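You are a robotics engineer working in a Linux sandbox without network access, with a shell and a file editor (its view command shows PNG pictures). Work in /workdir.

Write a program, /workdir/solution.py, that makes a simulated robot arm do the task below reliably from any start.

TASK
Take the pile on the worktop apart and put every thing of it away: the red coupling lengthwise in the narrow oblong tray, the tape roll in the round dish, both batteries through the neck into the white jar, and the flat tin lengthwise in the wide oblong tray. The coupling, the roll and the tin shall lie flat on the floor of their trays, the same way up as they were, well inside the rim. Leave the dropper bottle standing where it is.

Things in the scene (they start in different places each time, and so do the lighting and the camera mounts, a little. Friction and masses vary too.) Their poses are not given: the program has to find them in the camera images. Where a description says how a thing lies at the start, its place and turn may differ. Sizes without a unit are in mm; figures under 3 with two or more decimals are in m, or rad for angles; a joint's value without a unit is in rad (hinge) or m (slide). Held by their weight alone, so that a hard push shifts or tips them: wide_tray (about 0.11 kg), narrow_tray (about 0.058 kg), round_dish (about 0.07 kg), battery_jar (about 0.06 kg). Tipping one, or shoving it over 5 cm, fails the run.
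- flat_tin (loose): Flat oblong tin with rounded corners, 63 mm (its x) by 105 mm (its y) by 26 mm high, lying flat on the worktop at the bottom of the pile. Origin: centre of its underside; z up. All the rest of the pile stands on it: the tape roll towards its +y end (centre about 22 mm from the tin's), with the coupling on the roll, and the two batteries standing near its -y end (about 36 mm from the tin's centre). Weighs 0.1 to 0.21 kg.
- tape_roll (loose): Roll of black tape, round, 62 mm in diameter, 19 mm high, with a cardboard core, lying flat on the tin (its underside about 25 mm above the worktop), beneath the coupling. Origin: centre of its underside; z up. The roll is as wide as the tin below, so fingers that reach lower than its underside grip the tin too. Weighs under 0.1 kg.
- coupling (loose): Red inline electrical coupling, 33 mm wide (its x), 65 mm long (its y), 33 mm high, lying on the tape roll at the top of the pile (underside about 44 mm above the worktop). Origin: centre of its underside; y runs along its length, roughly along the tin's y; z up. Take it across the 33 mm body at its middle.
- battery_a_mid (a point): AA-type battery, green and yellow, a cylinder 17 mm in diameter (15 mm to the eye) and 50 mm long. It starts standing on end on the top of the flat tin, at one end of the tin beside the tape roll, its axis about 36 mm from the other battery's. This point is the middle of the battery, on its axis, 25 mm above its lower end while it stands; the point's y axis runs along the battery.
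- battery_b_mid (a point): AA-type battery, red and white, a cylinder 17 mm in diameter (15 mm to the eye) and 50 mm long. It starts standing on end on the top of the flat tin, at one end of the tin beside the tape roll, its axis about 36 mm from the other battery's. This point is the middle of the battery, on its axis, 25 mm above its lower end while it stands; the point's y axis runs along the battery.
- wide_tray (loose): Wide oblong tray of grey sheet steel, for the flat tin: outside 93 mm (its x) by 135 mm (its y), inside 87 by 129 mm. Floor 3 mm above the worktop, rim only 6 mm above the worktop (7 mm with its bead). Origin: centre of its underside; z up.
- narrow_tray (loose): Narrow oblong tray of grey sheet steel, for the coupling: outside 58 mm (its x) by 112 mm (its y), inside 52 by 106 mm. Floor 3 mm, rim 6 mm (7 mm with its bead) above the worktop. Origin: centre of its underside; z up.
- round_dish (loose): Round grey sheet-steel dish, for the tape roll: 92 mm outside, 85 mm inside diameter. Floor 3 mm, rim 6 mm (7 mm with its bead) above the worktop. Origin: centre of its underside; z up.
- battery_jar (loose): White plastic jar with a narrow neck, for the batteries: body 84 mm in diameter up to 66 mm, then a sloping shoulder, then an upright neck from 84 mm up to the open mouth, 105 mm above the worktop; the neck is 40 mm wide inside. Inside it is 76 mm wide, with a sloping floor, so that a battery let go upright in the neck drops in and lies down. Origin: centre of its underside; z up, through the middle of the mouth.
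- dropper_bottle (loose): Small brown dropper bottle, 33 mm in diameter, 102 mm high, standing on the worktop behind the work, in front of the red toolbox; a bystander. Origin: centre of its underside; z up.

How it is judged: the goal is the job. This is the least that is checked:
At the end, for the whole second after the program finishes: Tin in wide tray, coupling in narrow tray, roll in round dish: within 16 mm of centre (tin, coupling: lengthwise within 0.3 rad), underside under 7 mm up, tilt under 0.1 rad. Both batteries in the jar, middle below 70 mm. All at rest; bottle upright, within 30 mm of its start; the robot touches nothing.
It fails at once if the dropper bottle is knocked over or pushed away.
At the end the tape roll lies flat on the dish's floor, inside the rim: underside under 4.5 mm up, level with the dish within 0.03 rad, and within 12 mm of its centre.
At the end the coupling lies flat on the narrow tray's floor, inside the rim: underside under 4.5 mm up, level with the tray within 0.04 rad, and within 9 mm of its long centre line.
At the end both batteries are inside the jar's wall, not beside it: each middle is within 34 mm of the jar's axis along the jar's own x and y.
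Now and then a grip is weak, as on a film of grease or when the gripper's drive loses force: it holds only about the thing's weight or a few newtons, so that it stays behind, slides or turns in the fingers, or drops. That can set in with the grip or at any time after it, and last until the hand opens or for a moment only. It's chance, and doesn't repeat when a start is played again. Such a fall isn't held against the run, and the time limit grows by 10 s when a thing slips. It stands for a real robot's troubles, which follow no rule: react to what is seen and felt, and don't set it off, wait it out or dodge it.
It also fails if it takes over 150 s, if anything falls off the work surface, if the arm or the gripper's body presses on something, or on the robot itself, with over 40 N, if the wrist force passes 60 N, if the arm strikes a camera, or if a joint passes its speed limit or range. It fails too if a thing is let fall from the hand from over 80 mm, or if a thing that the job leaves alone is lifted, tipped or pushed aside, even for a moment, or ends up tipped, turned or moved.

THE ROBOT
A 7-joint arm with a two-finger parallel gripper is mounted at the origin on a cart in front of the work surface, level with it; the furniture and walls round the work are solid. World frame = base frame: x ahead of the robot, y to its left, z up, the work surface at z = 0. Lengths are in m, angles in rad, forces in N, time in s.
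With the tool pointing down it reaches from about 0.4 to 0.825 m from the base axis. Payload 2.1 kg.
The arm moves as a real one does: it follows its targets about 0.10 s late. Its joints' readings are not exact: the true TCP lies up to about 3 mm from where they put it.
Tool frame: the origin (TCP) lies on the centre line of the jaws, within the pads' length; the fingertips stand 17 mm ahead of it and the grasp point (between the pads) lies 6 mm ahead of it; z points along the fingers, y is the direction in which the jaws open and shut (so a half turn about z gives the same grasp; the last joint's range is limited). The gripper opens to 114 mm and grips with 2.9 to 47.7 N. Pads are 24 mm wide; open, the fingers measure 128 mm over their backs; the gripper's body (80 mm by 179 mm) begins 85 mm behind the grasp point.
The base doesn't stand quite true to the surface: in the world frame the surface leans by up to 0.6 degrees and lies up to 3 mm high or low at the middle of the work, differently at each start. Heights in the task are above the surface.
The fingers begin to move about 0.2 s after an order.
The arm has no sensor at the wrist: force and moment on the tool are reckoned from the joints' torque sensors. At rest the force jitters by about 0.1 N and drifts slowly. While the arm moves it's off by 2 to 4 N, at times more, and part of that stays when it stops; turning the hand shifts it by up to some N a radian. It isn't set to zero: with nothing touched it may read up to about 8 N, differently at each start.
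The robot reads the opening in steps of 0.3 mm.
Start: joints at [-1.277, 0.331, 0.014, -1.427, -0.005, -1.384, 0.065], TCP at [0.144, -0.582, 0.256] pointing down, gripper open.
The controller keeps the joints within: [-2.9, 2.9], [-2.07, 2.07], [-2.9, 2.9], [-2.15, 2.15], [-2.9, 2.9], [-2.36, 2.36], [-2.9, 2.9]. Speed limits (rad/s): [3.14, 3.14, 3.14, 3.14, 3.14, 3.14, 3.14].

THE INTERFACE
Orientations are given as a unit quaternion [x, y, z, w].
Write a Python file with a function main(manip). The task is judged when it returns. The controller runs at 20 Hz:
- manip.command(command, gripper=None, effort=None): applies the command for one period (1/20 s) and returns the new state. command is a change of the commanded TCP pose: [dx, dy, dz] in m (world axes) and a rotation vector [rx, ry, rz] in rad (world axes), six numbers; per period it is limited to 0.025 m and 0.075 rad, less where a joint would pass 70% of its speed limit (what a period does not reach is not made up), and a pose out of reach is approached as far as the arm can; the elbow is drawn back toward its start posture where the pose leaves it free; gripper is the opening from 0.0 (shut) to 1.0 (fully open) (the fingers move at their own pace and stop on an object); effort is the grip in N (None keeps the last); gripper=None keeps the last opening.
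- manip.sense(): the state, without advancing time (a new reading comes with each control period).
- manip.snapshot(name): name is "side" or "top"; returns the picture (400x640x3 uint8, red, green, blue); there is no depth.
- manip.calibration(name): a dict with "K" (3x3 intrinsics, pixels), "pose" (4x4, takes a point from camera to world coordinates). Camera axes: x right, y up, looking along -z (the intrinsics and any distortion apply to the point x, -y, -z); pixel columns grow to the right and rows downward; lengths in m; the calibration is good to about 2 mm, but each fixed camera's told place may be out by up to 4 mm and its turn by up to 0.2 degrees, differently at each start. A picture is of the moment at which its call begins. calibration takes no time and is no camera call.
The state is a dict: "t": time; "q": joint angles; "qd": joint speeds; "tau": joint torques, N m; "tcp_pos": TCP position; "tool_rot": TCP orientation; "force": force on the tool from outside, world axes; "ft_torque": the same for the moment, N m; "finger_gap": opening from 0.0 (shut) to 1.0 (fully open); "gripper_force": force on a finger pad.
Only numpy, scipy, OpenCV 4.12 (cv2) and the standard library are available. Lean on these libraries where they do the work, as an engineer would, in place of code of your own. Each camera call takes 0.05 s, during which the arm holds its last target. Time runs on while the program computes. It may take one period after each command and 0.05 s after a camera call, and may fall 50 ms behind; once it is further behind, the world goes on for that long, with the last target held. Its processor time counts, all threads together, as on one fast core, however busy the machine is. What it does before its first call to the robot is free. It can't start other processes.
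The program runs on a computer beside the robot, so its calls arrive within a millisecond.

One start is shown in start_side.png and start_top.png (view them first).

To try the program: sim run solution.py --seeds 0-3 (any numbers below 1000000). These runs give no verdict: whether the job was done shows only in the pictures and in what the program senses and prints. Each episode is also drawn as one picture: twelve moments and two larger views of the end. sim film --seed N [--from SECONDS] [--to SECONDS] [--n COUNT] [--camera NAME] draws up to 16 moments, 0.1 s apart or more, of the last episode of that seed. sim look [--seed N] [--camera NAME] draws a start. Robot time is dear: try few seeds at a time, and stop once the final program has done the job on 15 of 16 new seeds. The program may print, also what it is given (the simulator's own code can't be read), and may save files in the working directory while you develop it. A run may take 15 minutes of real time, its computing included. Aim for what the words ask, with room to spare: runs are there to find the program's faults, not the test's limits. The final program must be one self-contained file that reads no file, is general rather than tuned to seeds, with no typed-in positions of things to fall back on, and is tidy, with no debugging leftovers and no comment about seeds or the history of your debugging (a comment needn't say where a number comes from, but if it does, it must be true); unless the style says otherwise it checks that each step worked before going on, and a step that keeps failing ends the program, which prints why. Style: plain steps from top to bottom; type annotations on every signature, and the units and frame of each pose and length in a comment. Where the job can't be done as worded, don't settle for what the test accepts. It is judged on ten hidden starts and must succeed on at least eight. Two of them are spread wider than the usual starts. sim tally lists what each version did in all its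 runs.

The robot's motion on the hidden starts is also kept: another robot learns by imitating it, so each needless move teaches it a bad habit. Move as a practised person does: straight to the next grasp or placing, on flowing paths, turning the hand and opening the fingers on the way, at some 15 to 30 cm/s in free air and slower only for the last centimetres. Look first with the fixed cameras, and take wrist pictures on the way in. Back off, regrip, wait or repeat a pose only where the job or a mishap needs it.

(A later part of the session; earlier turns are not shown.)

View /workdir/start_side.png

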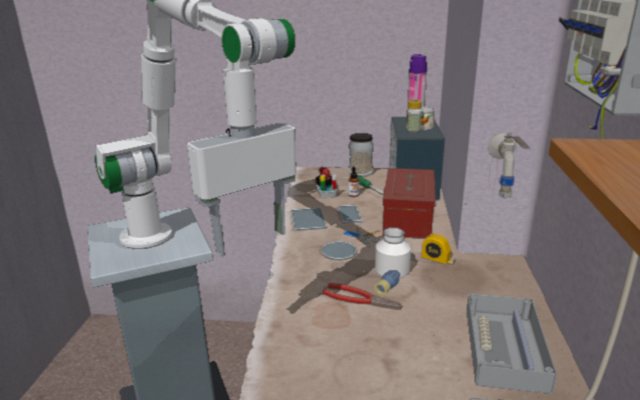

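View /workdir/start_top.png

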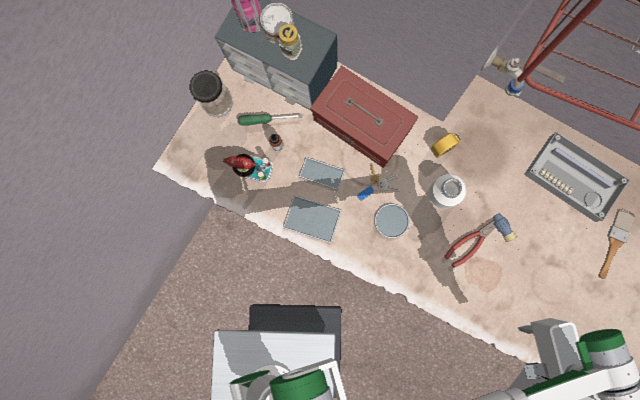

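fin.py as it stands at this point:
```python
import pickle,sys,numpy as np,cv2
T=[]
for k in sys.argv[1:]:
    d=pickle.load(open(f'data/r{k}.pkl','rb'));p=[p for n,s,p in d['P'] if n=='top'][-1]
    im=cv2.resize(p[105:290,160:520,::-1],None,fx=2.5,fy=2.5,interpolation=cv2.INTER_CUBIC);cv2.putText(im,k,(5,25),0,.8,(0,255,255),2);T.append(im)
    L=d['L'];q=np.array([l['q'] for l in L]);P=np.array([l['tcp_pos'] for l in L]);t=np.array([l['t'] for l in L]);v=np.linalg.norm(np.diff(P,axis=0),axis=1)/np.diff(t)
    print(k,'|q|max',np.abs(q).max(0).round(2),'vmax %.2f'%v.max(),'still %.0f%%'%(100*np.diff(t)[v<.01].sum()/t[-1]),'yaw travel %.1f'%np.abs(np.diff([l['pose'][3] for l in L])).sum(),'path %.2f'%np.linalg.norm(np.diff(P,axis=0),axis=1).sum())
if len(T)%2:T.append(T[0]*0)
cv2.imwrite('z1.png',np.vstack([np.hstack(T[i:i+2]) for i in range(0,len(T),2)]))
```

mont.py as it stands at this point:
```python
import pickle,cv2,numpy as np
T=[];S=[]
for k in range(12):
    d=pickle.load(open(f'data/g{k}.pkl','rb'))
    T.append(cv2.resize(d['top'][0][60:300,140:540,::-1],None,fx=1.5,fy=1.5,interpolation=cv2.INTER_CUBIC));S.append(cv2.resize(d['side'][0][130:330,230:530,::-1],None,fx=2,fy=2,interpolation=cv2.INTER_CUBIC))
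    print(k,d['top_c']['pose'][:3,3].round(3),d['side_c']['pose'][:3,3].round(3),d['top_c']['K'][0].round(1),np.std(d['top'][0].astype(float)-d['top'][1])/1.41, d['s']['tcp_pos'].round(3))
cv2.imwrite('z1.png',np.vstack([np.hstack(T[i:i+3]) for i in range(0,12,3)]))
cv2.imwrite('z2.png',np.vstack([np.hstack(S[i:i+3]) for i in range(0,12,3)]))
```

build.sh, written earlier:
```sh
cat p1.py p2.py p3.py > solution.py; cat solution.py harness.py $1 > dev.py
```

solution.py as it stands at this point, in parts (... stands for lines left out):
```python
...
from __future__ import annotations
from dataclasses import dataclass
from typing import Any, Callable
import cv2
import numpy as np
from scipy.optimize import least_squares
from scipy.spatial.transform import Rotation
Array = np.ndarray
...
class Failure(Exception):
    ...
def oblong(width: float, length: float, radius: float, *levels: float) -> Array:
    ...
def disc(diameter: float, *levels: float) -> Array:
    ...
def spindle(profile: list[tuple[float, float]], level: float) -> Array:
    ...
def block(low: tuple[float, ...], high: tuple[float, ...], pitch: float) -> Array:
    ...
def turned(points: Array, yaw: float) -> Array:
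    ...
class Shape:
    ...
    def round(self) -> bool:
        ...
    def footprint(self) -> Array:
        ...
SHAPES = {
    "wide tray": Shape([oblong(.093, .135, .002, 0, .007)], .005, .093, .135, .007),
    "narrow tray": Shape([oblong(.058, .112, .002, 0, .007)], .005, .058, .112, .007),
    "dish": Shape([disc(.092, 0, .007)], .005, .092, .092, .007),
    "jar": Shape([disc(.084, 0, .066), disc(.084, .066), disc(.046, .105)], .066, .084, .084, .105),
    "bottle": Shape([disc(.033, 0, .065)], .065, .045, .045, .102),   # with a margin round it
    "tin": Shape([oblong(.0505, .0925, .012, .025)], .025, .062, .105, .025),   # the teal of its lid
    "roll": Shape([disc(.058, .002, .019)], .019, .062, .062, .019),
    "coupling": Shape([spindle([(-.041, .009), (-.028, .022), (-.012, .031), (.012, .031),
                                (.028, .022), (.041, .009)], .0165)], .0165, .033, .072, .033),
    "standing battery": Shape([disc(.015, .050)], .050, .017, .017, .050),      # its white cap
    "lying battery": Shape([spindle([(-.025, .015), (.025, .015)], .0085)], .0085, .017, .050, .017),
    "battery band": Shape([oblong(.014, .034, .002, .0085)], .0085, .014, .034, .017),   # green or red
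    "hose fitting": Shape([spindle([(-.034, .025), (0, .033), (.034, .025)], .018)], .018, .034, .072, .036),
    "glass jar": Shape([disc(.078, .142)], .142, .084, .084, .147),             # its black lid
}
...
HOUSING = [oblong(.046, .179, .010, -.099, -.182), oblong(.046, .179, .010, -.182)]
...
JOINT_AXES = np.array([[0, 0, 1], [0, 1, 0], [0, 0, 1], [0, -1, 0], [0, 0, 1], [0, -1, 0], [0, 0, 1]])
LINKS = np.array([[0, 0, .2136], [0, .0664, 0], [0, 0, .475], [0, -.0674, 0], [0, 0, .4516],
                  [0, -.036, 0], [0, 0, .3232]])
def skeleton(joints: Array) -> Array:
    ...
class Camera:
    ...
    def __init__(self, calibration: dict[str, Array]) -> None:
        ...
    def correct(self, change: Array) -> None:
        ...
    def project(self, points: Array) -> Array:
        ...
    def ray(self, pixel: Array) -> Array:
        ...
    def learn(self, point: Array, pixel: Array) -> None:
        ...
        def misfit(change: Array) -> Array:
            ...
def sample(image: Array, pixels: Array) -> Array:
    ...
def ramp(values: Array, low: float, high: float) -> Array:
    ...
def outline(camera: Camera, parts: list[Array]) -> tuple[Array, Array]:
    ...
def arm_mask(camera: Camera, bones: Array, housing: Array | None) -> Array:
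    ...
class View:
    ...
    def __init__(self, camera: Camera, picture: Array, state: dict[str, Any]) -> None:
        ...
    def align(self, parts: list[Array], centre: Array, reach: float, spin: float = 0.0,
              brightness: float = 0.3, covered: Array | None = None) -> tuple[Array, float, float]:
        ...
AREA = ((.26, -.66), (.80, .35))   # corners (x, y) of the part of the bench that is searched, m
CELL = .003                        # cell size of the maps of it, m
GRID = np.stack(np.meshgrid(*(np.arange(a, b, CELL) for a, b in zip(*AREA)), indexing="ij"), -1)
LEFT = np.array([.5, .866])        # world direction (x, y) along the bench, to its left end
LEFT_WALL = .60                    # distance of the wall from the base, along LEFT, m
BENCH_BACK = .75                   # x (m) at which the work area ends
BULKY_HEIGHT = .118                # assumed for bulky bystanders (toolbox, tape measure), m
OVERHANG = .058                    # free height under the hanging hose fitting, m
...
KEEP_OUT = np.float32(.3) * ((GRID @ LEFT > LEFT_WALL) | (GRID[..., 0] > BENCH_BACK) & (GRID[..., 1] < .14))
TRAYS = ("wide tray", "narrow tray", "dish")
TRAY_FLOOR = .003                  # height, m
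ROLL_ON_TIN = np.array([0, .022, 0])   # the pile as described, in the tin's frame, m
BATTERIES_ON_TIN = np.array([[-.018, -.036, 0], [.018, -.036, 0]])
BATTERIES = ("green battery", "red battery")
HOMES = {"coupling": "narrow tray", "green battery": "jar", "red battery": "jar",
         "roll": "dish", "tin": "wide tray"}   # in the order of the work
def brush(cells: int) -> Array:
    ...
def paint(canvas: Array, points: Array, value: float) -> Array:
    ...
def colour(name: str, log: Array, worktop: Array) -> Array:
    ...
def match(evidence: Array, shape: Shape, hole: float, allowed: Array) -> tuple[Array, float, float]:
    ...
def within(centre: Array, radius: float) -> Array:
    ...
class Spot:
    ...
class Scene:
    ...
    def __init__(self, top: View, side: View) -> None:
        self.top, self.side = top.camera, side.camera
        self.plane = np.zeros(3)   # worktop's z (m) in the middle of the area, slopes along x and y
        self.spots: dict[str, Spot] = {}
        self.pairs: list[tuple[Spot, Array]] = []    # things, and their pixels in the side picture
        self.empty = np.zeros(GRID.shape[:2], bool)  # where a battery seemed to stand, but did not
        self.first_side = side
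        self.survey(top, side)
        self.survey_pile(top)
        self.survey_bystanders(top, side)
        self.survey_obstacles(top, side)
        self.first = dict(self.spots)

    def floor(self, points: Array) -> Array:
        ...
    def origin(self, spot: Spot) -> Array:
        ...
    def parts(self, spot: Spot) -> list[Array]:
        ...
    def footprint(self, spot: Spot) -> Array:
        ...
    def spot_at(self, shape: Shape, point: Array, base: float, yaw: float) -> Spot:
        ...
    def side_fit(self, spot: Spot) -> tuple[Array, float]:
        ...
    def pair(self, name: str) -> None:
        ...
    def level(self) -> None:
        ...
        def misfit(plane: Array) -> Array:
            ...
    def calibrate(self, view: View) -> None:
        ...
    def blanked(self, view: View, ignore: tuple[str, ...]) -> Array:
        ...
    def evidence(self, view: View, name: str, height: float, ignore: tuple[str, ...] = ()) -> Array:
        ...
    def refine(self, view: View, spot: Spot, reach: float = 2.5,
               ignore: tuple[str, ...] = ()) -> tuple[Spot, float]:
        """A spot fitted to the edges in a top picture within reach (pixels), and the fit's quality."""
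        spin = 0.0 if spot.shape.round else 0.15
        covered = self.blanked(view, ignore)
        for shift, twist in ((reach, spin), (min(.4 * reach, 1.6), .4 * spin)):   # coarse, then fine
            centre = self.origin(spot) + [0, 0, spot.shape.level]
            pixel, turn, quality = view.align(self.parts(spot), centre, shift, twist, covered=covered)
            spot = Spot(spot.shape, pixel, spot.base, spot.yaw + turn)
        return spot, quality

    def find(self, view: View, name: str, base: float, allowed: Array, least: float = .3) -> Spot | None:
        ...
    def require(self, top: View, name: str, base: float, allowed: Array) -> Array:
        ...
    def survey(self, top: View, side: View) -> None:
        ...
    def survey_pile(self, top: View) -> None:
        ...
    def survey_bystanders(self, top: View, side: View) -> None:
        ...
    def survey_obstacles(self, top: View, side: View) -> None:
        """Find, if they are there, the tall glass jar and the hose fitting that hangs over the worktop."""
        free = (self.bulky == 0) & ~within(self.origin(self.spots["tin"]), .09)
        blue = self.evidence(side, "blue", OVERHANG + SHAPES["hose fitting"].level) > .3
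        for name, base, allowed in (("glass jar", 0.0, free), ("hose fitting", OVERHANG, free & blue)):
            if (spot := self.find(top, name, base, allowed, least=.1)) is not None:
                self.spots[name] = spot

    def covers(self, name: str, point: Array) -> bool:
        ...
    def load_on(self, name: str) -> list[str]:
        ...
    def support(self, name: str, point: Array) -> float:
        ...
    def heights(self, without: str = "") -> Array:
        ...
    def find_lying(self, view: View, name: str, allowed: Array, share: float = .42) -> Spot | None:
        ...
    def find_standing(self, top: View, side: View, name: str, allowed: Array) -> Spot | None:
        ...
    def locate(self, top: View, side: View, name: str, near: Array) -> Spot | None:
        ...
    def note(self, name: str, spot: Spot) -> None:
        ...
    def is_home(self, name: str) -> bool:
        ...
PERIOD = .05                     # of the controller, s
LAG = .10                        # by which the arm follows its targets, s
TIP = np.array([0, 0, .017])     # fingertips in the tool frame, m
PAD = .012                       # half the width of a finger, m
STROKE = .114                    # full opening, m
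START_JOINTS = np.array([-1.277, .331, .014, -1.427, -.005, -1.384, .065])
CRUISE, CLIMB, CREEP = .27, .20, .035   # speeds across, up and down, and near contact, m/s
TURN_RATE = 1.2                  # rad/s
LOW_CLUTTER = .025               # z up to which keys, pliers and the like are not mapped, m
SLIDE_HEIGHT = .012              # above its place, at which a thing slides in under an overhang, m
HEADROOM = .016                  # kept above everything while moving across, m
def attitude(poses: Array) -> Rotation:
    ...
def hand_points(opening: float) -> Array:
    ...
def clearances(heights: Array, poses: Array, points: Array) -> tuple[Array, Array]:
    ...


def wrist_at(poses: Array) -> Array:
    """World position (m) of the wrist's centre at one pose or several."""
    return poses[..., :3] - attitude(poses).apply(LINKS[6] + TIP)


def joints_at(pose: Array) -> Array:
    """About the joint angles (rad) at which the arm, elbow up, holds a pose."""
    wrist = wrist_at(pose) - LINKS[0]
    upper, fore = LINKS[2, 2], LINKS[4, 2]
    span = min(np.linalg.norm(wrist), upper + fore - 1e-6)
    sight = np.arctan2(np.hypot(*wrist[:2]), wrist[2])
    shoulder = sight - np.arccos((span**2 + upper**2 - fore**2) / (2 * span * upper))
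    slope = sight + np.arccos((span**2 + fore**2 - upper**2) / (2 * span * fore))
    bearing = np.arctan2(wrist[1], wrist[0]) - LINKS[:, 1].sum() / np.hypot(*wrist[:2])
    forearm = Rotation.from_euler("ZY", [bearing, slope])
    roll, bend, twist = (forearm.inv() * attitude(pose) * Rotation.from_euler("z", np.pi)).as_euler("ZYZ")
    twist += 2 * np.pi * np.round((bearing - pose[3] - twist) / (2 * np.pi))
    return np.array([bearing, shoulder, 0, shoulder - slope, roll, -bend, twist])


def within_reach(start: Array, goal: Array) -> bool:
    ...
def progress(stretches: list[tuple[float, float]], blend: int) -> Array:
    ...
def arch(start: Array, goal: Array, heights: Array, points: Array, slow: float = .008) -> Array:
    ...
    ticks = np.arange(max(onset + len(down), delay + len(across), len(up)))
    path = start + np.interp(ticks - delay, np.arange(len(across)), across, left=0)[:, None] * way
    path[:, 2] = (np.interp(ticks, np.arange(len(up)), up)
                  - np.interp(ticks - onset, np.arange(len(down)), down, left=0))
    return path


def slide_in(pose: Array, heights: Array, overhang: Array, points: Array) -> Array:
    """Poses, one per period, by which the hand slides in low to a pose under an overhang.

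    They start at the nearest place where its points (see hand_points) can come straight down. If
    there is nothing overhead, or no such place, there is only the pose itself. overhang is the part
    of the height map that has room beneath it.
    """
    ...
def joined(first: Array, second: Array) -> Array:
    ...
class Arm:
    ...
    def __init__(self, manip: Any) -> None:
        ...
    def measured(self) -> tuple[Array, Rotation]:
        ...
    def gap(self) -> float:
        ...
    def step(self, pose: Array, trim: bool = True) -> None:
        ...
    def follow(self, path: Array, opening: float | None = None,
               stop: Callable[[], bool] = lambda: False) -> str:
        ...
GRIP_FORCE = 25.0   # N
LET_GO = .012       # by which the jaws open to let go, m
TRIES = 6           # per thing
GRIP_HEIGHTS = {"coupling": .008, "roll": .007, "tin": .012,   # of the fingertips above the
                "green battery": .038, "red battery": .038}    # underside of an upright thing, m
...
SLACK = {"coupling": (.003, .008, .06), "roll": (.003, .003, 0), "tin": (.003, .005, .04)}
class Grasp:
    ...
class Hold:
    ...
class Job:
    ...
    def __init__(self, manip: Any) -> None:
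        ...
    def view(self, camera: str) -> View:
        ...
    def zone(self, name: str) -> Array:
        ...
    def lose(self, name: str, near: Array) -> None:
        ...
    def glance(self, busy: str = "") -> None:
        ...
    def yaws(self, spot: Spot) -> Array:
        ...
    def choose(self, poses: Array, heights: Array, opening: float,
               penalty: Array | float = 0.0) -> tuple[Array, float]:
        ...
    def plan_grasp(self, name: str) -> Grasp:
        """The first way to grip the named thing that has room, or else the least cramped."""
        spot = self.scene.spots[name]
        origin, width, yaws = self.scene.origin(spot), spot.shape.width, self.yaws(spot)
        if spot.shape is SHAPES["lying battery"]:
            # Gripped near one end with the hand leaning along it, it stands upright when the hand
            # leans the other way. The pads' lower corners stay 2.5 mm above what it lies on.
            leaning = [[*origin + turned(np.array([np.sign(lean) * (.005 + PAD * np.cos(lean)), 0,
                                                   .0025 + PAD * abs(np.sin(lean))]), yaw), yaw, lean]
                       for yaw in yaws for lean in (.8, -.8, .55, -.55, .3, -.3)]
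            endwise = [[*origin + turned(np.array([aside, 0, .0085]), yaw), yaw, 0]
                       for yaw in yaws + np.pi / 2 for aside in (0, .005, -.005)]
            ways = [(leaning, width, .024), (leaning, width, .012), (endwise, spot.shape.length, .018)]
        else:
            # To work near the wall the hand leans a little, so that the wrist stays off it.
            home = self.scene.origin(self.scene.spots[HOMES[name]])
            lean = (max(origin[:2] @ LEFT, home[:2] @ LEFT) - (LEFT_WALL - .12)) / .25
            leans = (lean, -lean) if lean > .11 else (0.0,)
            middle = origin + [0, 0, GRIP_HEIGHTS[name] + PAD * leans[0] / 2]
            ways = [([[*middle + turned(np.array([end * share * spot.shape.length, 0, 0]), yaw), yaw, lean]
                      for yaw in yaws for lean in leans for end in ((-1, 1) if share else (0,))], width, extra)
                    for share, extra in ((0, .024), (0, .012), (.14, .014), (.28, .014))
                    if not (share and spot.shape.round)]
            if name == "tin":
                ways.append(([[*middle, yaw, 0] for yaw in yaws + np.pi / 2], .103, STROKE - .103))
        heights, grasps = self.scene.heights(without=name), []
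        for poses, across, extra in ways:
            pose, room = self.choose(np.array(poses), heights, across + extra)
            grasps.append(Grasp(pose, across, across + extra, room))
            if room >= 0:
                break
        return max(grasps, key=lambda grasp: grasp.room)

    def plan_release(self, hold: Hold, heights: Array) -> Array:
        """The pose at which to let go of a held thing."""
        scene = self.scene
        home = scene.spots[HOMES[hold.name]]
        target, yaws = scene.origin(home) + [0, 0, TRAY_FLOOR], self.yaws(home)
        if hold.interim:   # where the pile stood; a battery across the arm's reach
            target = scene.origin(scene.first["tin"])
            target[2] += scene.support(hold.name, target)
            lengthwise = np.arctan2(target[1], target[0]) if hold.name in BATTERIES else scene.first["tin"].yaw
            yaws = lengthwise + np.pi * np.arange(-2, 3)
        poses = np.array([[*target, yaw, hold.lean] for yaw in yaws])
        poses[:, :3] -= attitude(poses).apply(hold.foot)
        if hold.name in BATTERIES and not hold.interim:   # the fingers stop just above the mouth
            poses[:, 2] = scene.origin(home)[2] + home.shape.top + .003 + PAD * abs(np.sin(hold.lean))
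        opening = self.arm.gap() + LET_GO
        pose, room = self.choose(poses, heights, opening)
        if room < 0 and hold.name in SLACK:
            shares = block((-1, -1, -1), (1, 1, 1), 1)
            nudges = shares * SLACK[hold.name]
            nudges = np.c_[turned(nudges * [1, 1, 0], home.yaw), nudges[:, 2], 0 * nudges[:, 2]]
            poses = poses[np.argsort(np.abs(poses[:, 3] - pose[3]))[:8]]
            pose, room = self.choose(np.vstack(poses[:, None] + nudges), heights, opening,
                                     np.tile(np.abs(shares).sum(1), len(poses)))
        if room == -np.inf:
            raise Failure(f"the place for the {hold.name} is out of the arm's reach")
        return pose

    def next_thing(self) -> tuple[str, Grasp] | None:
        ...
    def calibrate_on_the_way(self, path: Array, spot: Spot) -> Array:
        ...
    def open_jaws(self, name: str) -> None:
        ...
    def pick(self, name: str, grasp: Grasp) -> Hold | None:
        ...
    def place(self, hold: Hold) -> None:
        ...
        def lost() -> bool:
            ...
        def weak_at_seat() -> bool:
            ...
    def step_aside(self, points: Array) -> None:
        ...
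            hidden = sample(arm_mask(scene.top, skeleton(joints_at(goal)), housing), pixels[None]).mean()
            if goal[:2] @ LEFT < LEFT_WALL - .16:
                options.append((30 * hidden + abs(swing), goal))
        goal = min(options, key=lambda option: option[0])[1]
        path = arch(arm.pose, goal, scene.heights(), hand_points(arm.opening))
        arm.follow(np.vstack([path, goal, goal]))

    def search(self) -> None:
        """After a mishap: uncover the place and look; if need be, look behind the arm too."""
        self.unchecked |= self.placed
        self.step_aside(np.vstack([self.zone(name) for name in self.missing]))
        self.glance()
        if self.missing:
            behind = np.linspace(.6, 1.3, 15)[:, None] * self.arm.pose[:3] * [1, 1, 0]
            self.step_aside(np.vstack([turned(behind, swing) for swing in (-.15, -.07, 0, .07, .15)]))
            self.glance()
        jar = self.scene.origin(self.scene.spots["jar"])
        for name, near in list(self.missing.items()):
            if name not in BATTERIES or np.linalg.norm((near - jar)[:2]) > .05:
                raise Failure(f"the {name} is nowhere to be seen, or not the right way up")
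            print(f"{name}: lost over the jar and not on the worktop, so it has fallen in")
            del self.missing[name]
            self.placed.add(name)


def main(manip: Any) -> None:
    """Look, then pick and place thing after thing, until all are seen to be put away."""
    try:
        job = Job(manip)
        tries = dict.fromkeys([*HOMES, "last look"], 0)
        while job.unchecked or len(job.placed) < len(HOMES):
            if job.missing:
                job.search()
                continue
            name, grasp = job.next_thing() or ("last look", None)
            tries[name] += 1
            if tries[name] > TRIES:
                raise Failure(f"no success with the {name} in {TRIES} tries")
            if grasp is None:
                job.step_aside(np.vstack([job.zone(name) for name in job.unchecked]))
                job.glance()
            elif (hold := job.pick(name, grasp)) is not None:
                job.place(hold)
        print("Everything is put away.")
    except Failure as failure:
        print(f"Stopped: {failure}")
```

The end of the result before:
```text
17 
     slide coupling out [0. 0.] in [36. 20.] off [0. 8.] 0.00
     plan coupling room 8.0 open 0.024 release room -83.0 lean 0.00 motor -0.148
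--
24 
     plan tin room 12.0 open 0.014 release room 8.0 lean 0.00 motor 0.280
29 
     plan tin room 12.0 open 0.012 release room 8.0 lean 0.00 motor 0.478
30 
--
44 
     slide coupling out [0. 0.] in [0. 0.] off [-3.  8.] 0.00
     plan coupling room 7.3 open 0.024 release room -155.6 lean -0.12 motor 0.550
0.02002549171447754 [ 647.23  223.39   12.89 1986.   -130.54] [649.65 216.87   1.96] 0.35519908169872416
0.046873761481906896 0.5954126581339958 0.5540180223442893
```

```bash
cd /workdir && for s in 105 132 122 134; do sim run dev.py --seeds $s | cut -c1-300; done
```

```text
seed 105: ran (35.67 s, 0.37 s of it while the program computed)
  peaks (forces smoothed over 0.04 s; joint_speed as a share of its limit): {'wrist_N': 2.64, 'joint_speed': 0.4}
  printed:
    9.0 place coupling True dz 2.3
        seen coupling True [-2.1 11. ] -0.07
    15.0 place green battery True dz 70.7
      17.6 stopped above goal -42.9
    red battery: the grip is weak; setting it down to grip again
    18.2 place red battery False dz 25.5
    21.0 place red battery True dz 68.8
    26.7 place roll True dz 2.3
        seen roll True [-1.5  1.4] 
    32.4 place tin True dz 2.7
        seen tin True [-0.2 -0.6] -0.01
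    Everything is put away.
    log 328393 cam [array([-1. , -1.1,  1.6]), array([-1.3,  1.7,  0.8])] [14, 14]
    weak force at [17.6] 7
seed 105 drawn, picture: /workdir/pics/film_83_105.png
1 run
seed 132: ran (34.24 s, 0.29 s of it while the program computed)
  peaks (forces smoothed over 0.04 s; joint_speed as a share of its limit): {'wrist_N': 6.11, 'joint_speed': 0.4}
  printed:
    4.0 pick coupling True room 7.3 gap 33.0 [-106.3   -6.7]
    9.5 place coupling True dz 1.5
        seen coupling True [2.8 7.8] 0.06
    15.6 place green battery True dz 71.0
    20.4 place red battery True dz 70.1
    25.5 place roll True dz 2.5
        seen roll True [-0.6 -1.3] 
    31.4 place tin True dz 2.5
        seen tin True [1.1 1.9] 0.01
    Everything is put away.
    log 327996 cam [array([-0.4,  4. ,  0.8]), array([ 3.6, -3.4, -1.5])] [12, 12]
seed 132 drawn, picture: /workdir/pics/film_84_132.png
1 run
seed 122: ran (33.0 s, 0.3 s of it while the program computed)
  peaks (forces smoothed over 0.04 s; joint_speed as a share of its limit): {'wrist_N': 2.88, 'joint_speed': 0.38}
  printed:
    7.0 place coupling True dz 3.0
        seen coupling True [1.5 0. ] -0.01
    12.2 place green battery True dz 70.3
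    17.3 place red battery True dz 70.4
    23.0 place roll True dz 2.8
        seen roll True [ 0.7 -1.2] 
    29.8 place tin True dz 2.9
        seen tin True [-0.9  0.7] -0.00
    Everything is put away.
    log 310370 cam [array([ 3.1,  2.5, -0.1]), array([ 0.6,  2.5, -0.3])] [12, 12]
seed 122 drawn, picture: /workdir/pics/film_85_122.png
1 run
seed 134: ran (35.6 s, 0.35 s of it while the program computed)
  peaks (forces smoothed over 0.04 s; joint_speed as a share of its limit): {'wrist_N': 5.87, 'joint_speed': 0.5}
  printed:
      8.1 touched above goal 2.0
    8.4 place coupling True dz 2.7
        seen coupling True [-0.1  3.6] -0.01
    12.0 pick green battery True room 19.9 gap 16.1 [97.2  8.6]
    16.1 place green battery True dz 70.6
    18.4 pick red battery True room 21.6 gap 16.1 [-82.8   8.4]
    20.7 place red battery True dz 72.1
    26.2 place roll True dz 2.0
        seen roll True [1. 3.] 
    33.0 place tin True dz 1.8
        seen tin True [-1.2  1.1] -0.01
    Everything is put away.
    log 349513 cam [array([0.8, 4.8, 2.1]), array([ 1.4,  1.2, -0.2])] [12, 12]
seed 134 drawn, picture: /workdir/pics/film_86_134.png
1 run
```

```bash
cd /workdir && awk 'length>110{print FILENAME":"FNR": "$0}' p1.py p2.py p3.py; python -m pyflakes solution.py 2>&1 | head; python - <<'E'
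import ast
t=ast.parse(open('/workdir/solution.py').read())
for n in ast.walk(t):
    if isinstance(n,ast.FunctionDef):
        if n.returns is None or any(a.annotation is None and a.arg!='self' for a in n.args.args): print('ann',n.name)
        if not ast.get_docstring(n): print('doc',n.name)
E
sed -n 1,75p p2.py
```

```text
p3.py:367:                       for yaw in yaws for lean in leans for end in ((-1, 1) if share else (0,))], width, extra)
p3.py:388:             lengthwise = np.arctan2(target[1], target[0]) if hold.name in BATTERIES else scene.first["tin"].yaw
p3.py:465:             swept = np.vstack([hand_points(opening) for opening in np.linspace(arm.opening, grasp.opening, 3)])
p3.py:531:         if outcome == "touched" and np.linalg.norm(arm.pose[:3] - goal[:3]) > (.008 if name in BATTERIES else .025):
doc __init__
doc __init__
doc __init__
doc __init__
doc __init__
doc misfit
doc misfit
doc lost
doc weak_at_seat


# ----------------------------------------------------------------------------------- scene

AREA = ((.26, -.66), (.80, .35))   # corners (x, y) of the part of the bench that is searched, m
CELL = .003                        # cell size of the maps of it, m
GRID = np.stack(np.meshgrid(*(np.arange(a, b, CELL) for a, b in zip(*AREA)), indexing="ij"), -1)
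LEFT = np.array([.5, .866])        # world direction (x, y) along the bench, to its left end
LEFT_WALL = .60                    # distance of the wall from the base, along LEFT, m
BENCH_BACK = .75                   # x (m) at which the work area ends
BULKY_HEIGHT = .118                # assumed for bulky bystanders (toolbox, tape measure), m
OVERHANG = .058                    # free height under the hanging hose fitting, m
# Heights (m) to keep out of: the wall, and the tall furniture behind the work.
KEEP_OUT = np.float32(.3) * ((GRID @ LEFT > LEFT_WALL) | (GRID[..., 0] > BENCH_BACK) & (GRID[..., 1] < .14))

TRAYS = ("wide tray", "narrow tray", "dish")
TRAY_FLOOR = .003                  # height, m
ROLL_ON_TIN = np.array([0, .022, 0])   # the pile as described, in the tin's frame, m
BATTERIES_ON_TIN = np.array([[-.018, -.036, 0], [.018, -.036, 0]])
BATTERIES = ("green battery", "red battery")
HOMES = {"coupling": "narrow tray", "green battery": "jar", "red battery": "jar",
         "roll": "dish", "tin": "wide tray"}   # in the order of the work


def brush(cells: int) -> Array:
    """A round structuring element, so many cells across."""
    return cv2.getStructuringElement(cv2.MORPH_ELLIPSE, (cells, cells))


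def paint(canvas: Array, points: Array, value: float) -> Array:
    """Fill the convex hull of world points (m) in a map of the searched area."""
    cells = ((points[:, :2] - AREA[0]) / CELL)[:, ::-1]
    return cv2.fillConvexPoly(canvas, cv2.convexHull((cells * 16).astype(np.int32)), value, shift=4)


def colour(name: str, log: Array, worktop: Array) -> Array:
    """How much (0 to 1) log colours look like the named thing, given the worktop's log colour."""
    red, green, blue = np.moveaxis(log, -1, 0)
    redness = red - green - (worktop[0] - worktop[1])
    warmth = red - blue - (worktop[0] - worktop[2])
    darkness = ramp(worktop[0] - np.maximum(np.maximum(red, green), blue), .3, 1.2)
    if name in ("coupling", "red battery"):
        return ramp(redness, .15, .45) * ramp(green - blue, .45, .25)
    if name == "green battery":
        return ramp(green - np.maximum(red, blue), .08, .25)
    if name == "tin":
        return ramp(np.minimum(green, blue) - red, .08, .3) * ramp(np.abs(green - blue), .35, .2)
    if name in ("roll", "black"):
        return darkness
    if name == "glass jar":      # its black lid, not its brown contents
        return darkness * ramp(warmth, .08, 0)
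    yellow = ramp(green - blue, .15, .25) * ramp(red - green, .15, .08)
    if name == "hose fitting":   # blue, with a yellow ring; glare greys it from above
        return np.maximum(ramp(-warmth, .05, .25), yellow)
    if name == "blue":
        return np.maximum(ramp(blue - green, .06, .14), yellow)
    if name == "bottle":   # brown glass round a black cap
        return np.maximum(ramp(redness, .05, .25) * ramp(worktop[0] - red, .1, .3),
                          darkness * ramp(redness, -.3, -.15))
    if name == "bulky":    # red or yellow
        return np.maximum(ramp(redness, .1, .2), ramp(warmth, .2, .3))
    if name == "cap":
        return ramp(log.min(-1) - worktop[0], -1.2, .1) ** 2
    return ramp(-warmth, 0, .1 if name == "jar" else .2)   # white plastic, grey steel


def match(evidence: Array, shape: Shape, hole: float, allowed: Array) -> tuple[Array, float, float]:
    """Where a map of evidence (0 to 1) best fills the shape's outline and not its surround.

    hole is the diameter (m) of a middle that does not count. Returns world x, y (m), yaw, score.
    """
    rows, columns = np.nonzero(allowed)
    if len(rows) == 0:
        return np.zeros(2), 0.0, 0.0
    half = int(np.linalg.norm(shape.parts[0][:, :2], axis=1).max() / CELL) + 5
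```

```bash
cd /workdir && python - <<'E'
def rep(s,a,b):
    assert s.count(a)==1,(a,s.count(a));return s.replace(a,b)
s=open('p2.py').read()
s=rep(s,'''    if name in ("roll", "black"):
        return darkness
    if name == "glass jar":      # its''','''    if name in ("roll", "black"):
        return darkness
    if name == "glass jar":      # its''')
s=rep(s,'''    yellow = ramp(green - blue, .15, .25) * ramp(red - green, .15, .08)
    if name == "hose fitting":   # blue, with a yellow ring; glare greys it from above
        return np.maximum(ramp(-warmth, .05, .25), yellow)
    if name == "blue":
        return np.maximum(ramp(blue - green, .06, .14), yellow)
    if name == "bottle":   # brown''','''    if name == "hose fitting":   # blue, with a yellow ring; glare greys it from above
        return np.maximum(ramp(-warmth, .05, .25), colour("yellow", log, worktop))
    if name == "blue or yellow":
        return np.maximum(ramp(blue - green, .06, .14), colour("yellow", log, worktop))
    if name == "yellow":
        return ramp(green - blue, .15, .25) * ramp(red - green, .15, .08)
    if name == "bottle":         # brown''')
s=rep(s,'"bulky":    # red','"bulky":          # red')
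s=rep(s,'''    if name == "cap":
''','''    if name == "cap":            # a battery's white top
''')
s=rep(s,'look like the named thing, given','look like the named thing or colour, given')
s=rep(s,'''blue = self.evidence(side, "blue", OVERHANG + SHAPES["hose fitting"].level) > .3
        for name, base, allowed in (("glass jar", 0.0, free), ("hose fitting", OVERHANG, free & blue)):''','''beside = self.evidence(side, "blue or yellow", OVERHANG + SHAPES["hose fitting"].level) > .3
        for name, base, allowed in (("glass jar", 0.0, free), ("hose fitting", OVERHANG, free & beside)):''')
s=rep(s,'''        self.first = dict(self.spots)''','''        self.first = dict(self.spots)                # where things were at the start''')
s=rep(s,'''        """A spot fitted to the edges in a top picture within reach (pixels), and the fit's quality."""''','''        """A spot fitted to the edges in a top picture within reach (pixels), and the fit's quality."""''')
open('p2.py','w').write(s)

s=open('p3.py').read()
s=rep(s,'''            ways = [([[*middle + turned(np.array([end * share * spot.shape.length, 0, 0]), yaw), yaw, lean]
                      for yaw in yaws for lean in leans for end in ((-1, 1) if share else (0,))], width, extra)
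                    for share, extra in ((0, .024), (0, .012), (.14, .014), (.28, .014))
                    if not (share and spot.shape.round)]
            if name == "tin":
''','''            ways = []
            for share, extra in ((0, .024), (0, .012), (.14, .014), (.28, .014)):   # off the middle last
                if share == 0 or not spot.shape.round:
                    shifts = np.unique([-share, share])[:, None] * [spot.shape.length, 0, 0]
                    ways.append(([[*middle + turned(shift, yaw), yaw, each] for yaw in yaws
                                  for each in leans for shift in shifts], width, extra))
            if name == "tin":   # by its ends
''')
s=rep(s,'''            lengthwise = np.arctan2(target[1], target[0]) if hold.name in BATTERIES else scene.first["tin"].yaw
            yaws = lengthwise + np.pi * np.arange(-2, 3)
''','''            bearing = np.arctan2(target[1], target[0])
            yaws = (bearing if hold.name in BATTERIES else scene.first["tin"].yaw) + np.pi * np.arange(-2, 3)
''')
s=rep(s,'''            swept = np.vstack([hand_points(opening) for opening in np.linspace(arm.opening, grasp.opening, 3)])
''','''            swept = np.vstack([hand_points(each) for each in np.linspace(arm.opening, grasp.opening, 3)])
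''')
s=rep(s,'''        if outcome == "touched" and np.linalg.norm(arm.pose[:3] - goal[:3]) > (.008 if name in BATTERIES else .025):
''','''        short = np.linalg.norm(arm.pose[:3] - goal[:3])   # m
        if outcome == "touched" and short > (.008 if name in BATTERIES else .025):
''')
s=rep(s,'''        """The first way to grip the named thing that has room, or else the least cramped."""
''','''        """The first way to grip the named thing that has room, or else the least cramped.

        Each way is a list of poses, the width (m) it grips across, and the extra opening (m).
        """
''')
a=s.index('def main(')
s=s[:a]+'''def main(manip: Any) -> None:
    """Look, then pick and place thing after thing, until all are seen to be put away."""
    try:
        job = Job(manip)
        tries = dict.fromkeys([*HOMES, "last look"], 0)
        while job.unchecked or len(job.placed) < len(HOMES):
            if job.missing:
                job.search()
                continue
            task, grasp = job.next_thing() or ("last look", None)
            tries[task] += 1
            if tries[task] > TRIES:
                raise Failure(f"no success with the {task} in {TRIES} tries")
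            if grasp is None:
                job.look_at_placed()
            elif (hold := job.pick(task, grasp)) is not None:
                job.place(hold)
        print("Everything is put away.")
    except Failure as failure:
        print(f"Stopped: {failure}")
'''
s=rep(s,'''    def search(self)''','''    def look_at_placed(self) -> None:
        """Uncover what has been let go but not yet seen in its place, and check on it."""
        self.step_aside(np.vstack([self.zone(name) for name in self.unchecked]))
        self.glance()

    def search(self)''')
s=rep(s,'''    pose: Array
    width''','''    pose: Array      # of the hand; world, m and rad
    width''')
s=rep(s,'''        if room < 0 and hold.name in SLACK:
''','''        if room < 0 and hold.name in SLACK:   # try off the middle, at the yaws nearest to that pose's
''')
open('p3.py','w').write(s)
E
python d3.py q > a.txt; sh build.sh; python d3.py q > b.txt; diff a.txt b.txt && echo same; awk 'length>110' solution.py; grep -n -i -E 'seed|dbg|debug' solution.py; sim run dev.py --seeds 200-203 | cut -c1-200
```

```text
same
seed 200: ran (31.5 s, 0.3 s of it while the program computed)
  peaks (forces smoothed over 0.04 s; joint_speed as a share of its limit): {'wrist_N': 5.32, 'joint_speed': 0.46}
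  printed:
    6.0 place coupling True dz 2.9
        seen coupling True [0.3 0.8] 0.02
    11.6 place green battery True dz 70.6
    17.0 place red battery True dz 70.7
    19.9 pick roll True room 6.1 gap 59.4 [-125.7    9. ]
    23.2 place roll True dz 2.8
        seen roll True [ 0.5 -1.7] 
    28.9 place tin True dz 2.5
        seen tin True [-0.1  4. ] 0.00
    Everything is put away.
    log 320195 cam [array([ 3. ,  2.9, -0.7]), array([ 4.1, -0.5,  0.3])] [12, 12]
seed 201: ran (29.67 s, 0.33 s of it while the program computed)
  peaks (forces smoothed over 0.04 s; joint_speed as a share of its limit): {'wrist_N': 2.43, 'joint_speed': 0.55}
  printed:
      3.9 stopped above goal 45.3
    coupling: the grip is weak; setting it down to grip again
    4.4 place coupling False dz 45.3
    7.4 place coupling True dz 3.2
        seen coupling True [-0.6  4.2] -0.01
    12.0 place green battery True dz 71.0
    16.2 place red battery True dz 70.5
    21.4 place roll True dz 2.9
        seen roll True [ 1.5 -1.5] 
    27.1 place tin True dz 3.1
        seen tin True [-0.2 -1.6] 0.00
    Everything is put away.
    log 298110 cam [array([ 0.6, -0.2,  1.6]), array([-0.8, -1.2, -2.1])] [14, 14]
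    weak force at [3.8] 8
seed 202: ran (36.16 s, 0.36 s of it while the program computed)
  peaks (forces smoothed over 0.04 s; joint_speed as a share of its limit): {'wrist_N': 1.95, 'joint_speed': 0.48}
  printed:
    7.0 place coupling True dz 4.8
        seen coupling True [-1.1 -1.1] 0.01
    12.7 place green battery True dz 69.8
    20.1 place red battery True dz 70.0
    27.0 place roll True dz 2.3
        seen roll True [-0.1  2.2] 
    32.9 place tin True dz 2.4
        seen tin True [-0.2 -1.7] 0.02
    Everything is put away.
    log 341079 cam [array([-0.3,  1.1, -3. ]), array([ 0.4, -3.3, -2.2])] [12, 12]
seed 203: ran (34.26 s, 0.31 s of it while the program computed)
  peaks (forces smoothed over 0.04 s; joint_speed as a share of its limit): {'wrist_N': 4.47, 'joint_speed': 0.55}
  printed:
    5.8 place coupling True dz 3.6
        seen coupling True [-1.6  4.4] -0.00
    12.0 place green battery True dz 70.1
      15.6 stopped above goal -35.8
    red battery: the grip is weak; setting it down to grip again
    16.1 place red battery False dz 29.0
    19.8 place red battery True dz 69.1
    25.4 place roll True dz 3.0
        seen roll True [ 0.5 -0.4] 
    31.7 place tin True dz 2.2
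        seen tin True [-1.2  0.8] -0.00
    Everything is put away.
    log 303151 cam [array([ 1.8, -2. ,  0.1]), array([6.2, 1.8, 0.6])] [14, 14]
    weak force at [15.4 28.3] 4
seed 200 drawn, picture: /workdir/pics/film_90_200.png
seed 201 drawn, picture: /workdir/pics/film_90_201.png
seed 202 drawn, picture: /workdir/pics/film_90_202.png
seed 203 drawn, picture: /workdir/pics/film_90_203.png
4 run
```

```bash
cd /workdir && python fin.py 320195 298110 341079 303151; cp z1.png z2.png; md5sum solution.py; sim run solution.py --seeds 204-209 | cut -c1-200
cat > mont.py <<'E'
import sys,glob,cv2,numpy as np,os
T=[]
for s in sys.argv[1:]:
    f=max(glob.glob(f'pics/film_*_{s}.png'),key=os.path.getmtime);im=cv2.imread(f)[675:]
    im=cv2.resize(im[90:330,90:540],None,fx=2,fy=2,interpolation=cv2.INTER_CUBIC);cv2.putText(im,s,(5,25),0,.8,(0,255,255),2);T.append(im)
if len(T)%2:T.append(T[0]*0)
cv2.imwrite('z1.png',np.vstack([np.hstack(T[i:i+2]) for i in range(0,len(T),2)]))
E
python mont.py 204 205 206 207 208 209
```

View /workdir/z2.png

View /workdir/z1.png

```text
320195 |q|max [1.28 0.61 0.2  2.03 0.28 1.38 2.48] vmax 0.32 still 17% yaw travel 3.7 path 4.54
298110 |q|max [1.28 0.56 0.34 2.01 0.17 1.38 2.26] vmax 0.34 still 22% yaw travel 5.3 path 3.60
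341079 |q|max [1.28 0.66 0.41 2.05 0.12 1.38 2.08] vmax 0.34 still 12% yaw travel 5.1 path 5.55
303151 |q|max [1.28 0.54 0.35 2.08 0.17 1.38 1.52] vmax 0.33 still 17% yaw travel 6.1 path 4.70
dc5ae70e0659ebd318d2818ff202f341  solution.py
seed 204: ran (29.86 s, 0.31 s of it while the program computed)
  peaks (forces smoothed over 0.04 s; joint_speed as a share of its limit): {'wrist_N': 2.04, 'joint_speed': 0.49}
  printed:
    Everything is put away.
seed 205: ran (35.93 s, 0.33 s of it while the program computed)
  peaks (forces smoothed over 0.04 s; joint_speed as a share of its limit): {'wrist_N': 5.49, 'joint_speed': 0.57}
  printed:
    Everything is put away.
seed 206: ran (36.55 s, 0.35 s of it while the program computed)
  peaks (forces smoothed over 0.04 s; joint_speed as a share of its limit): {'wrist_N': 2.28, 'joint_speed': 0.51}
  printed:
    green battery: the grip is weak; setting it down to grip again
    red battery: the grip is weak; setting it down to grip again
    Everything is put away.
seed 207: ran (39.39 s, 0.29 s of it while the program computed)
  peaks (forces smoothed over 0.04 s; joint_speed as a share of its limit): {'wrist_N': 2.12, 'joint_speed': 0.42}
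  printed:
    red battery: the grip is weak; setting it down to grip again
    Everything is put away.
seed 208: ran (32.36 s, 0.31 s of it while the program computed)
  peaks (forces smoothed over 0.04 s; joint_speed as a share of its limit): {'wrist_N': 5.74, 'joint_speed': 0.42}
  printed:
    red battery: the grip is weak; setting it down to grip again
    Everything is put away.
seed 209: ran (40.95 s, 0.3 s of it while the program computed)
  peaks (forces smoothed over 0.04 s; joint_speed as a share of its limit): {'wrist_N': 14.19, 'joint_speed': 0.51}
  printed:
    Stopped: no success with the tin in 6 tries
seed 204 drawn, picture: /workdir/pics/film_96_204.png
seed 205 drawn, picture: /workdir/pics/film_96_205.png
seed 206 drawn, picture: /workdir/pics/film_96_206.png
seed 207 drawn, picture: /workdir/pics/film_96_207.png
seed 208 drawn, picture: /workdir/pics/film_96_208.png
seed 209 drawn, picture: /workdir/pics/film_96_209.png
6 run
```

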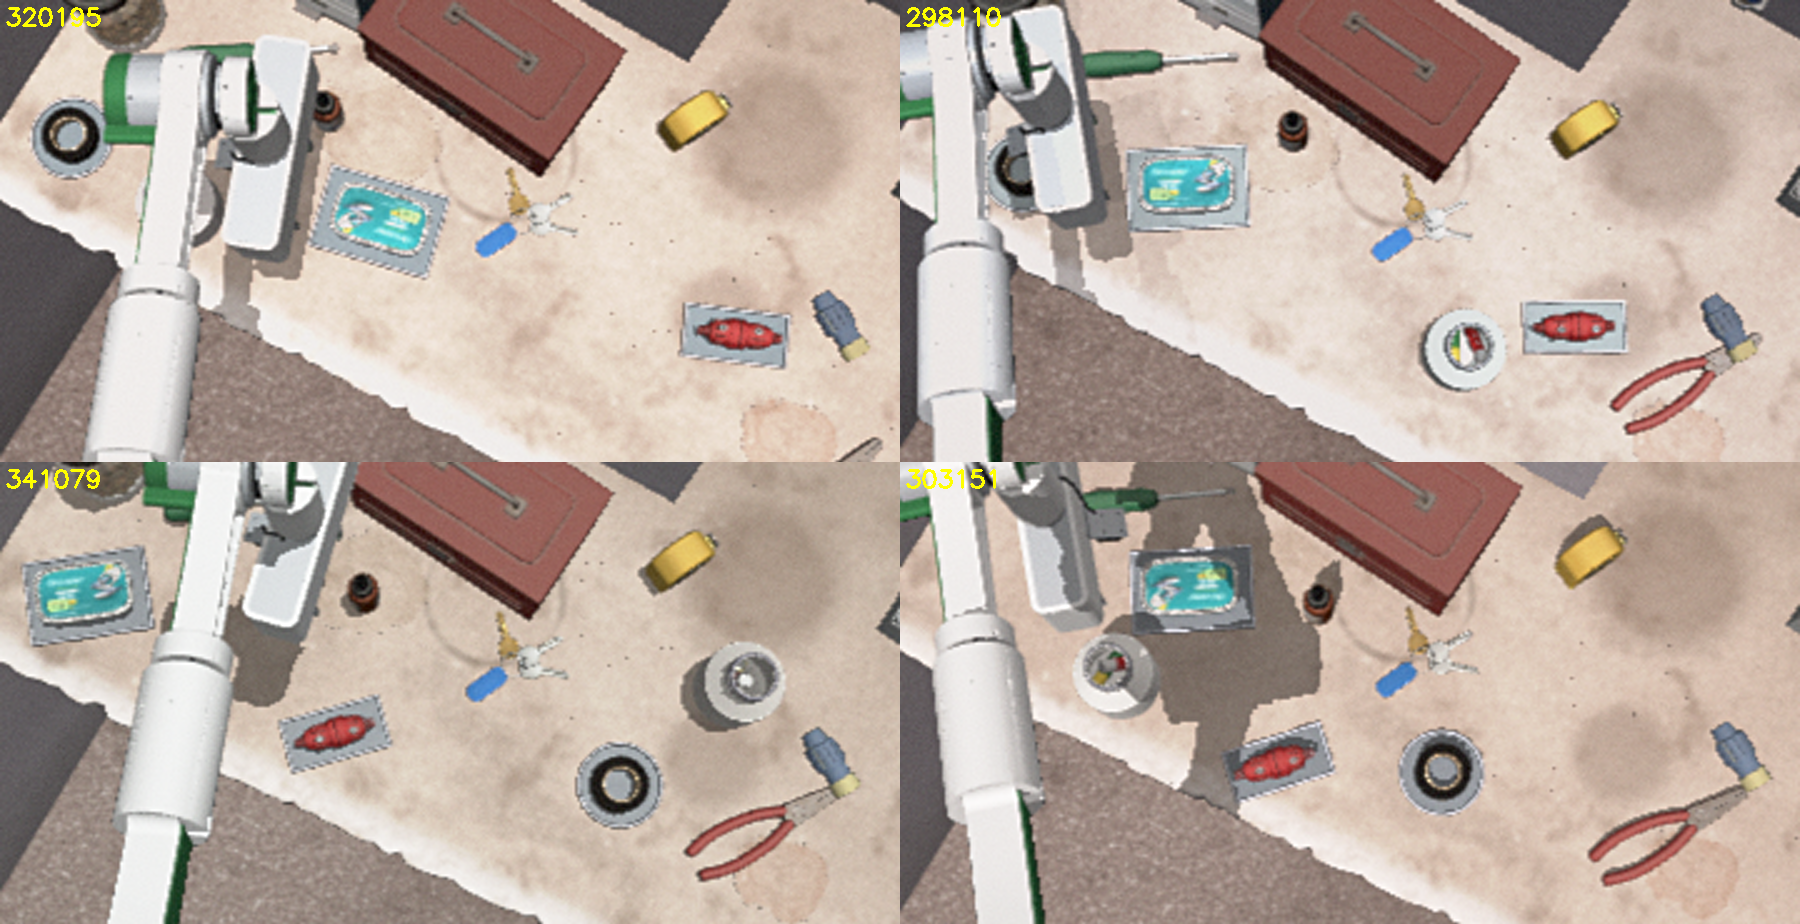

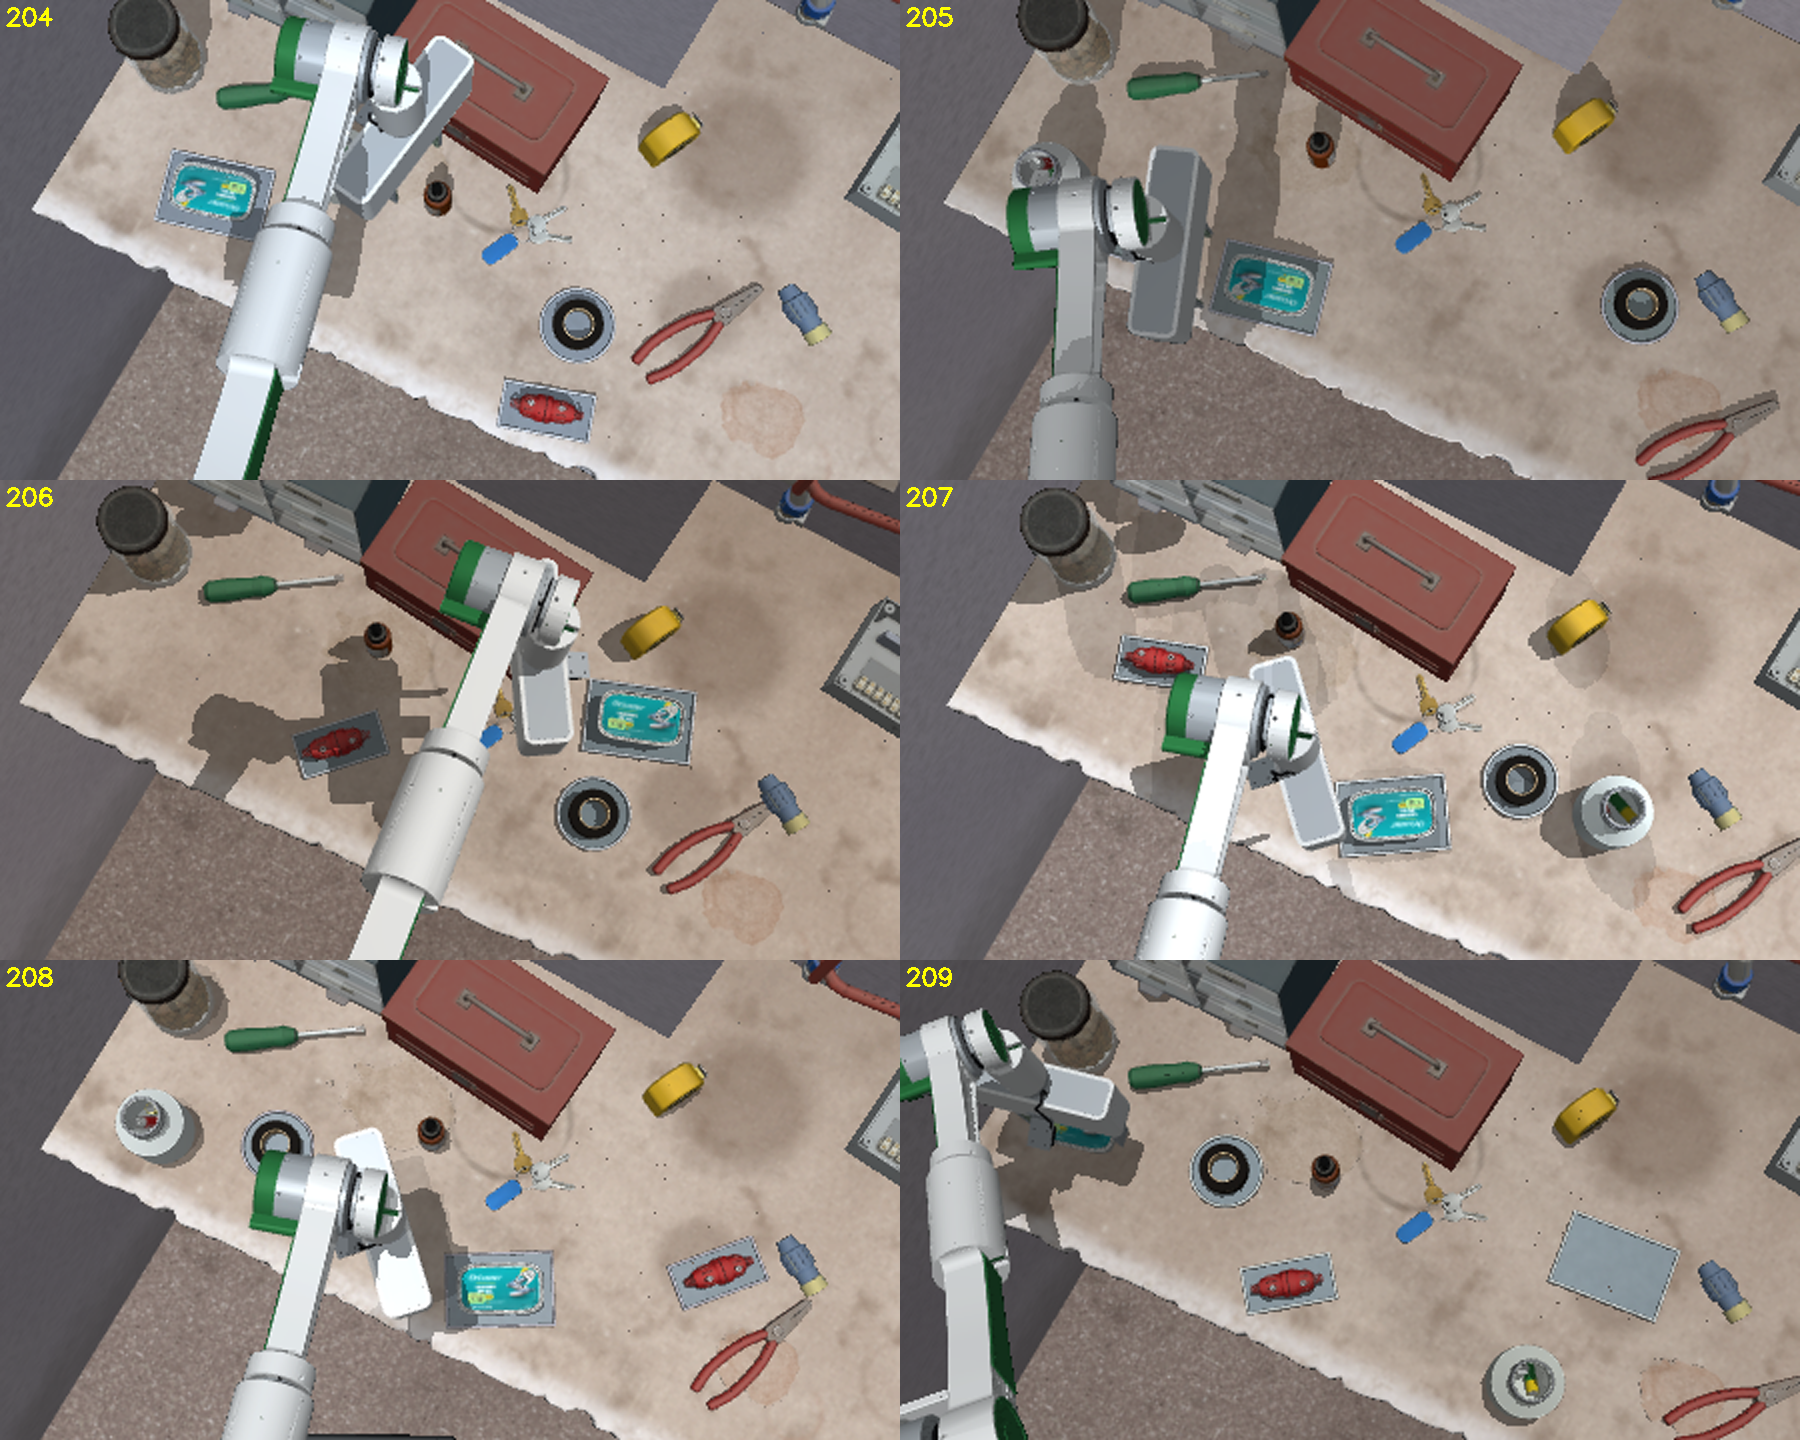

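```bash
cd /workdir && sim run dev.py --seeds 209 | cut -c1-200
```

```text
seed 209: ran (42.21 s, 0.31 s of it while the program computed)
  peaks (forces smoothed over 0.04 s; joint_speed as a share of its limit): {'wrist_N': 13.25, 'joint_speed': 0.51}
  printed:
    8.1 place coupling True dz 1.8
        seen coupling True [-1.7  0.9] -0.01
    14.6 place green battery True dz 69.7
      18.8 stopped above goal -38.5
    red battery: the grip is weak; setting it down to grip again
    19.3 place red battery False dz 29.2
    23.6 place red battery True dz 67.9
    27.6 pick roll True room 6.2 gap 59.4 [24.4 -6.9]
    30.0 place roll True dz 2.9
        seen roll True [-0.1  1.1] 
    32.3 pick tin True room 11.8 gap 100.5 [-15.   0.]
    33.3 place tin False dz -2.0
    33.7 pick tin True room 11.7 gap 100.5 [-15.   0.]
    34.7 place tin False dz 0.8
    35.1 pick tin True room 11.7 gap 100.5 [-15.   0.]
    36.1 place tin False dz -1.8
    36.5 pick tin True room 11.7 gap 100.5 [-15.   0.]
    37.5 place tin False dz -0.9
    38.5 pick tin True room 11.7 gap 100.5 [-15.   0.]
    39.5 place tin False dz -0.6
    39.9 pick tin True room 11.7 gap 100.5 [-15.   0.]
    40.9 place tin False dz -1.1
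    Stopped: no success with the tin in 6 tries
    log 319841 cam [array([1.8, 1.9, 3.5]), array([ 2. , -0.8, -1.8])] [23, 23]
    weak force at [18.6] 9
seed 209 drawn, picture: /workdir/pics/film_97_209.png
1 run
```

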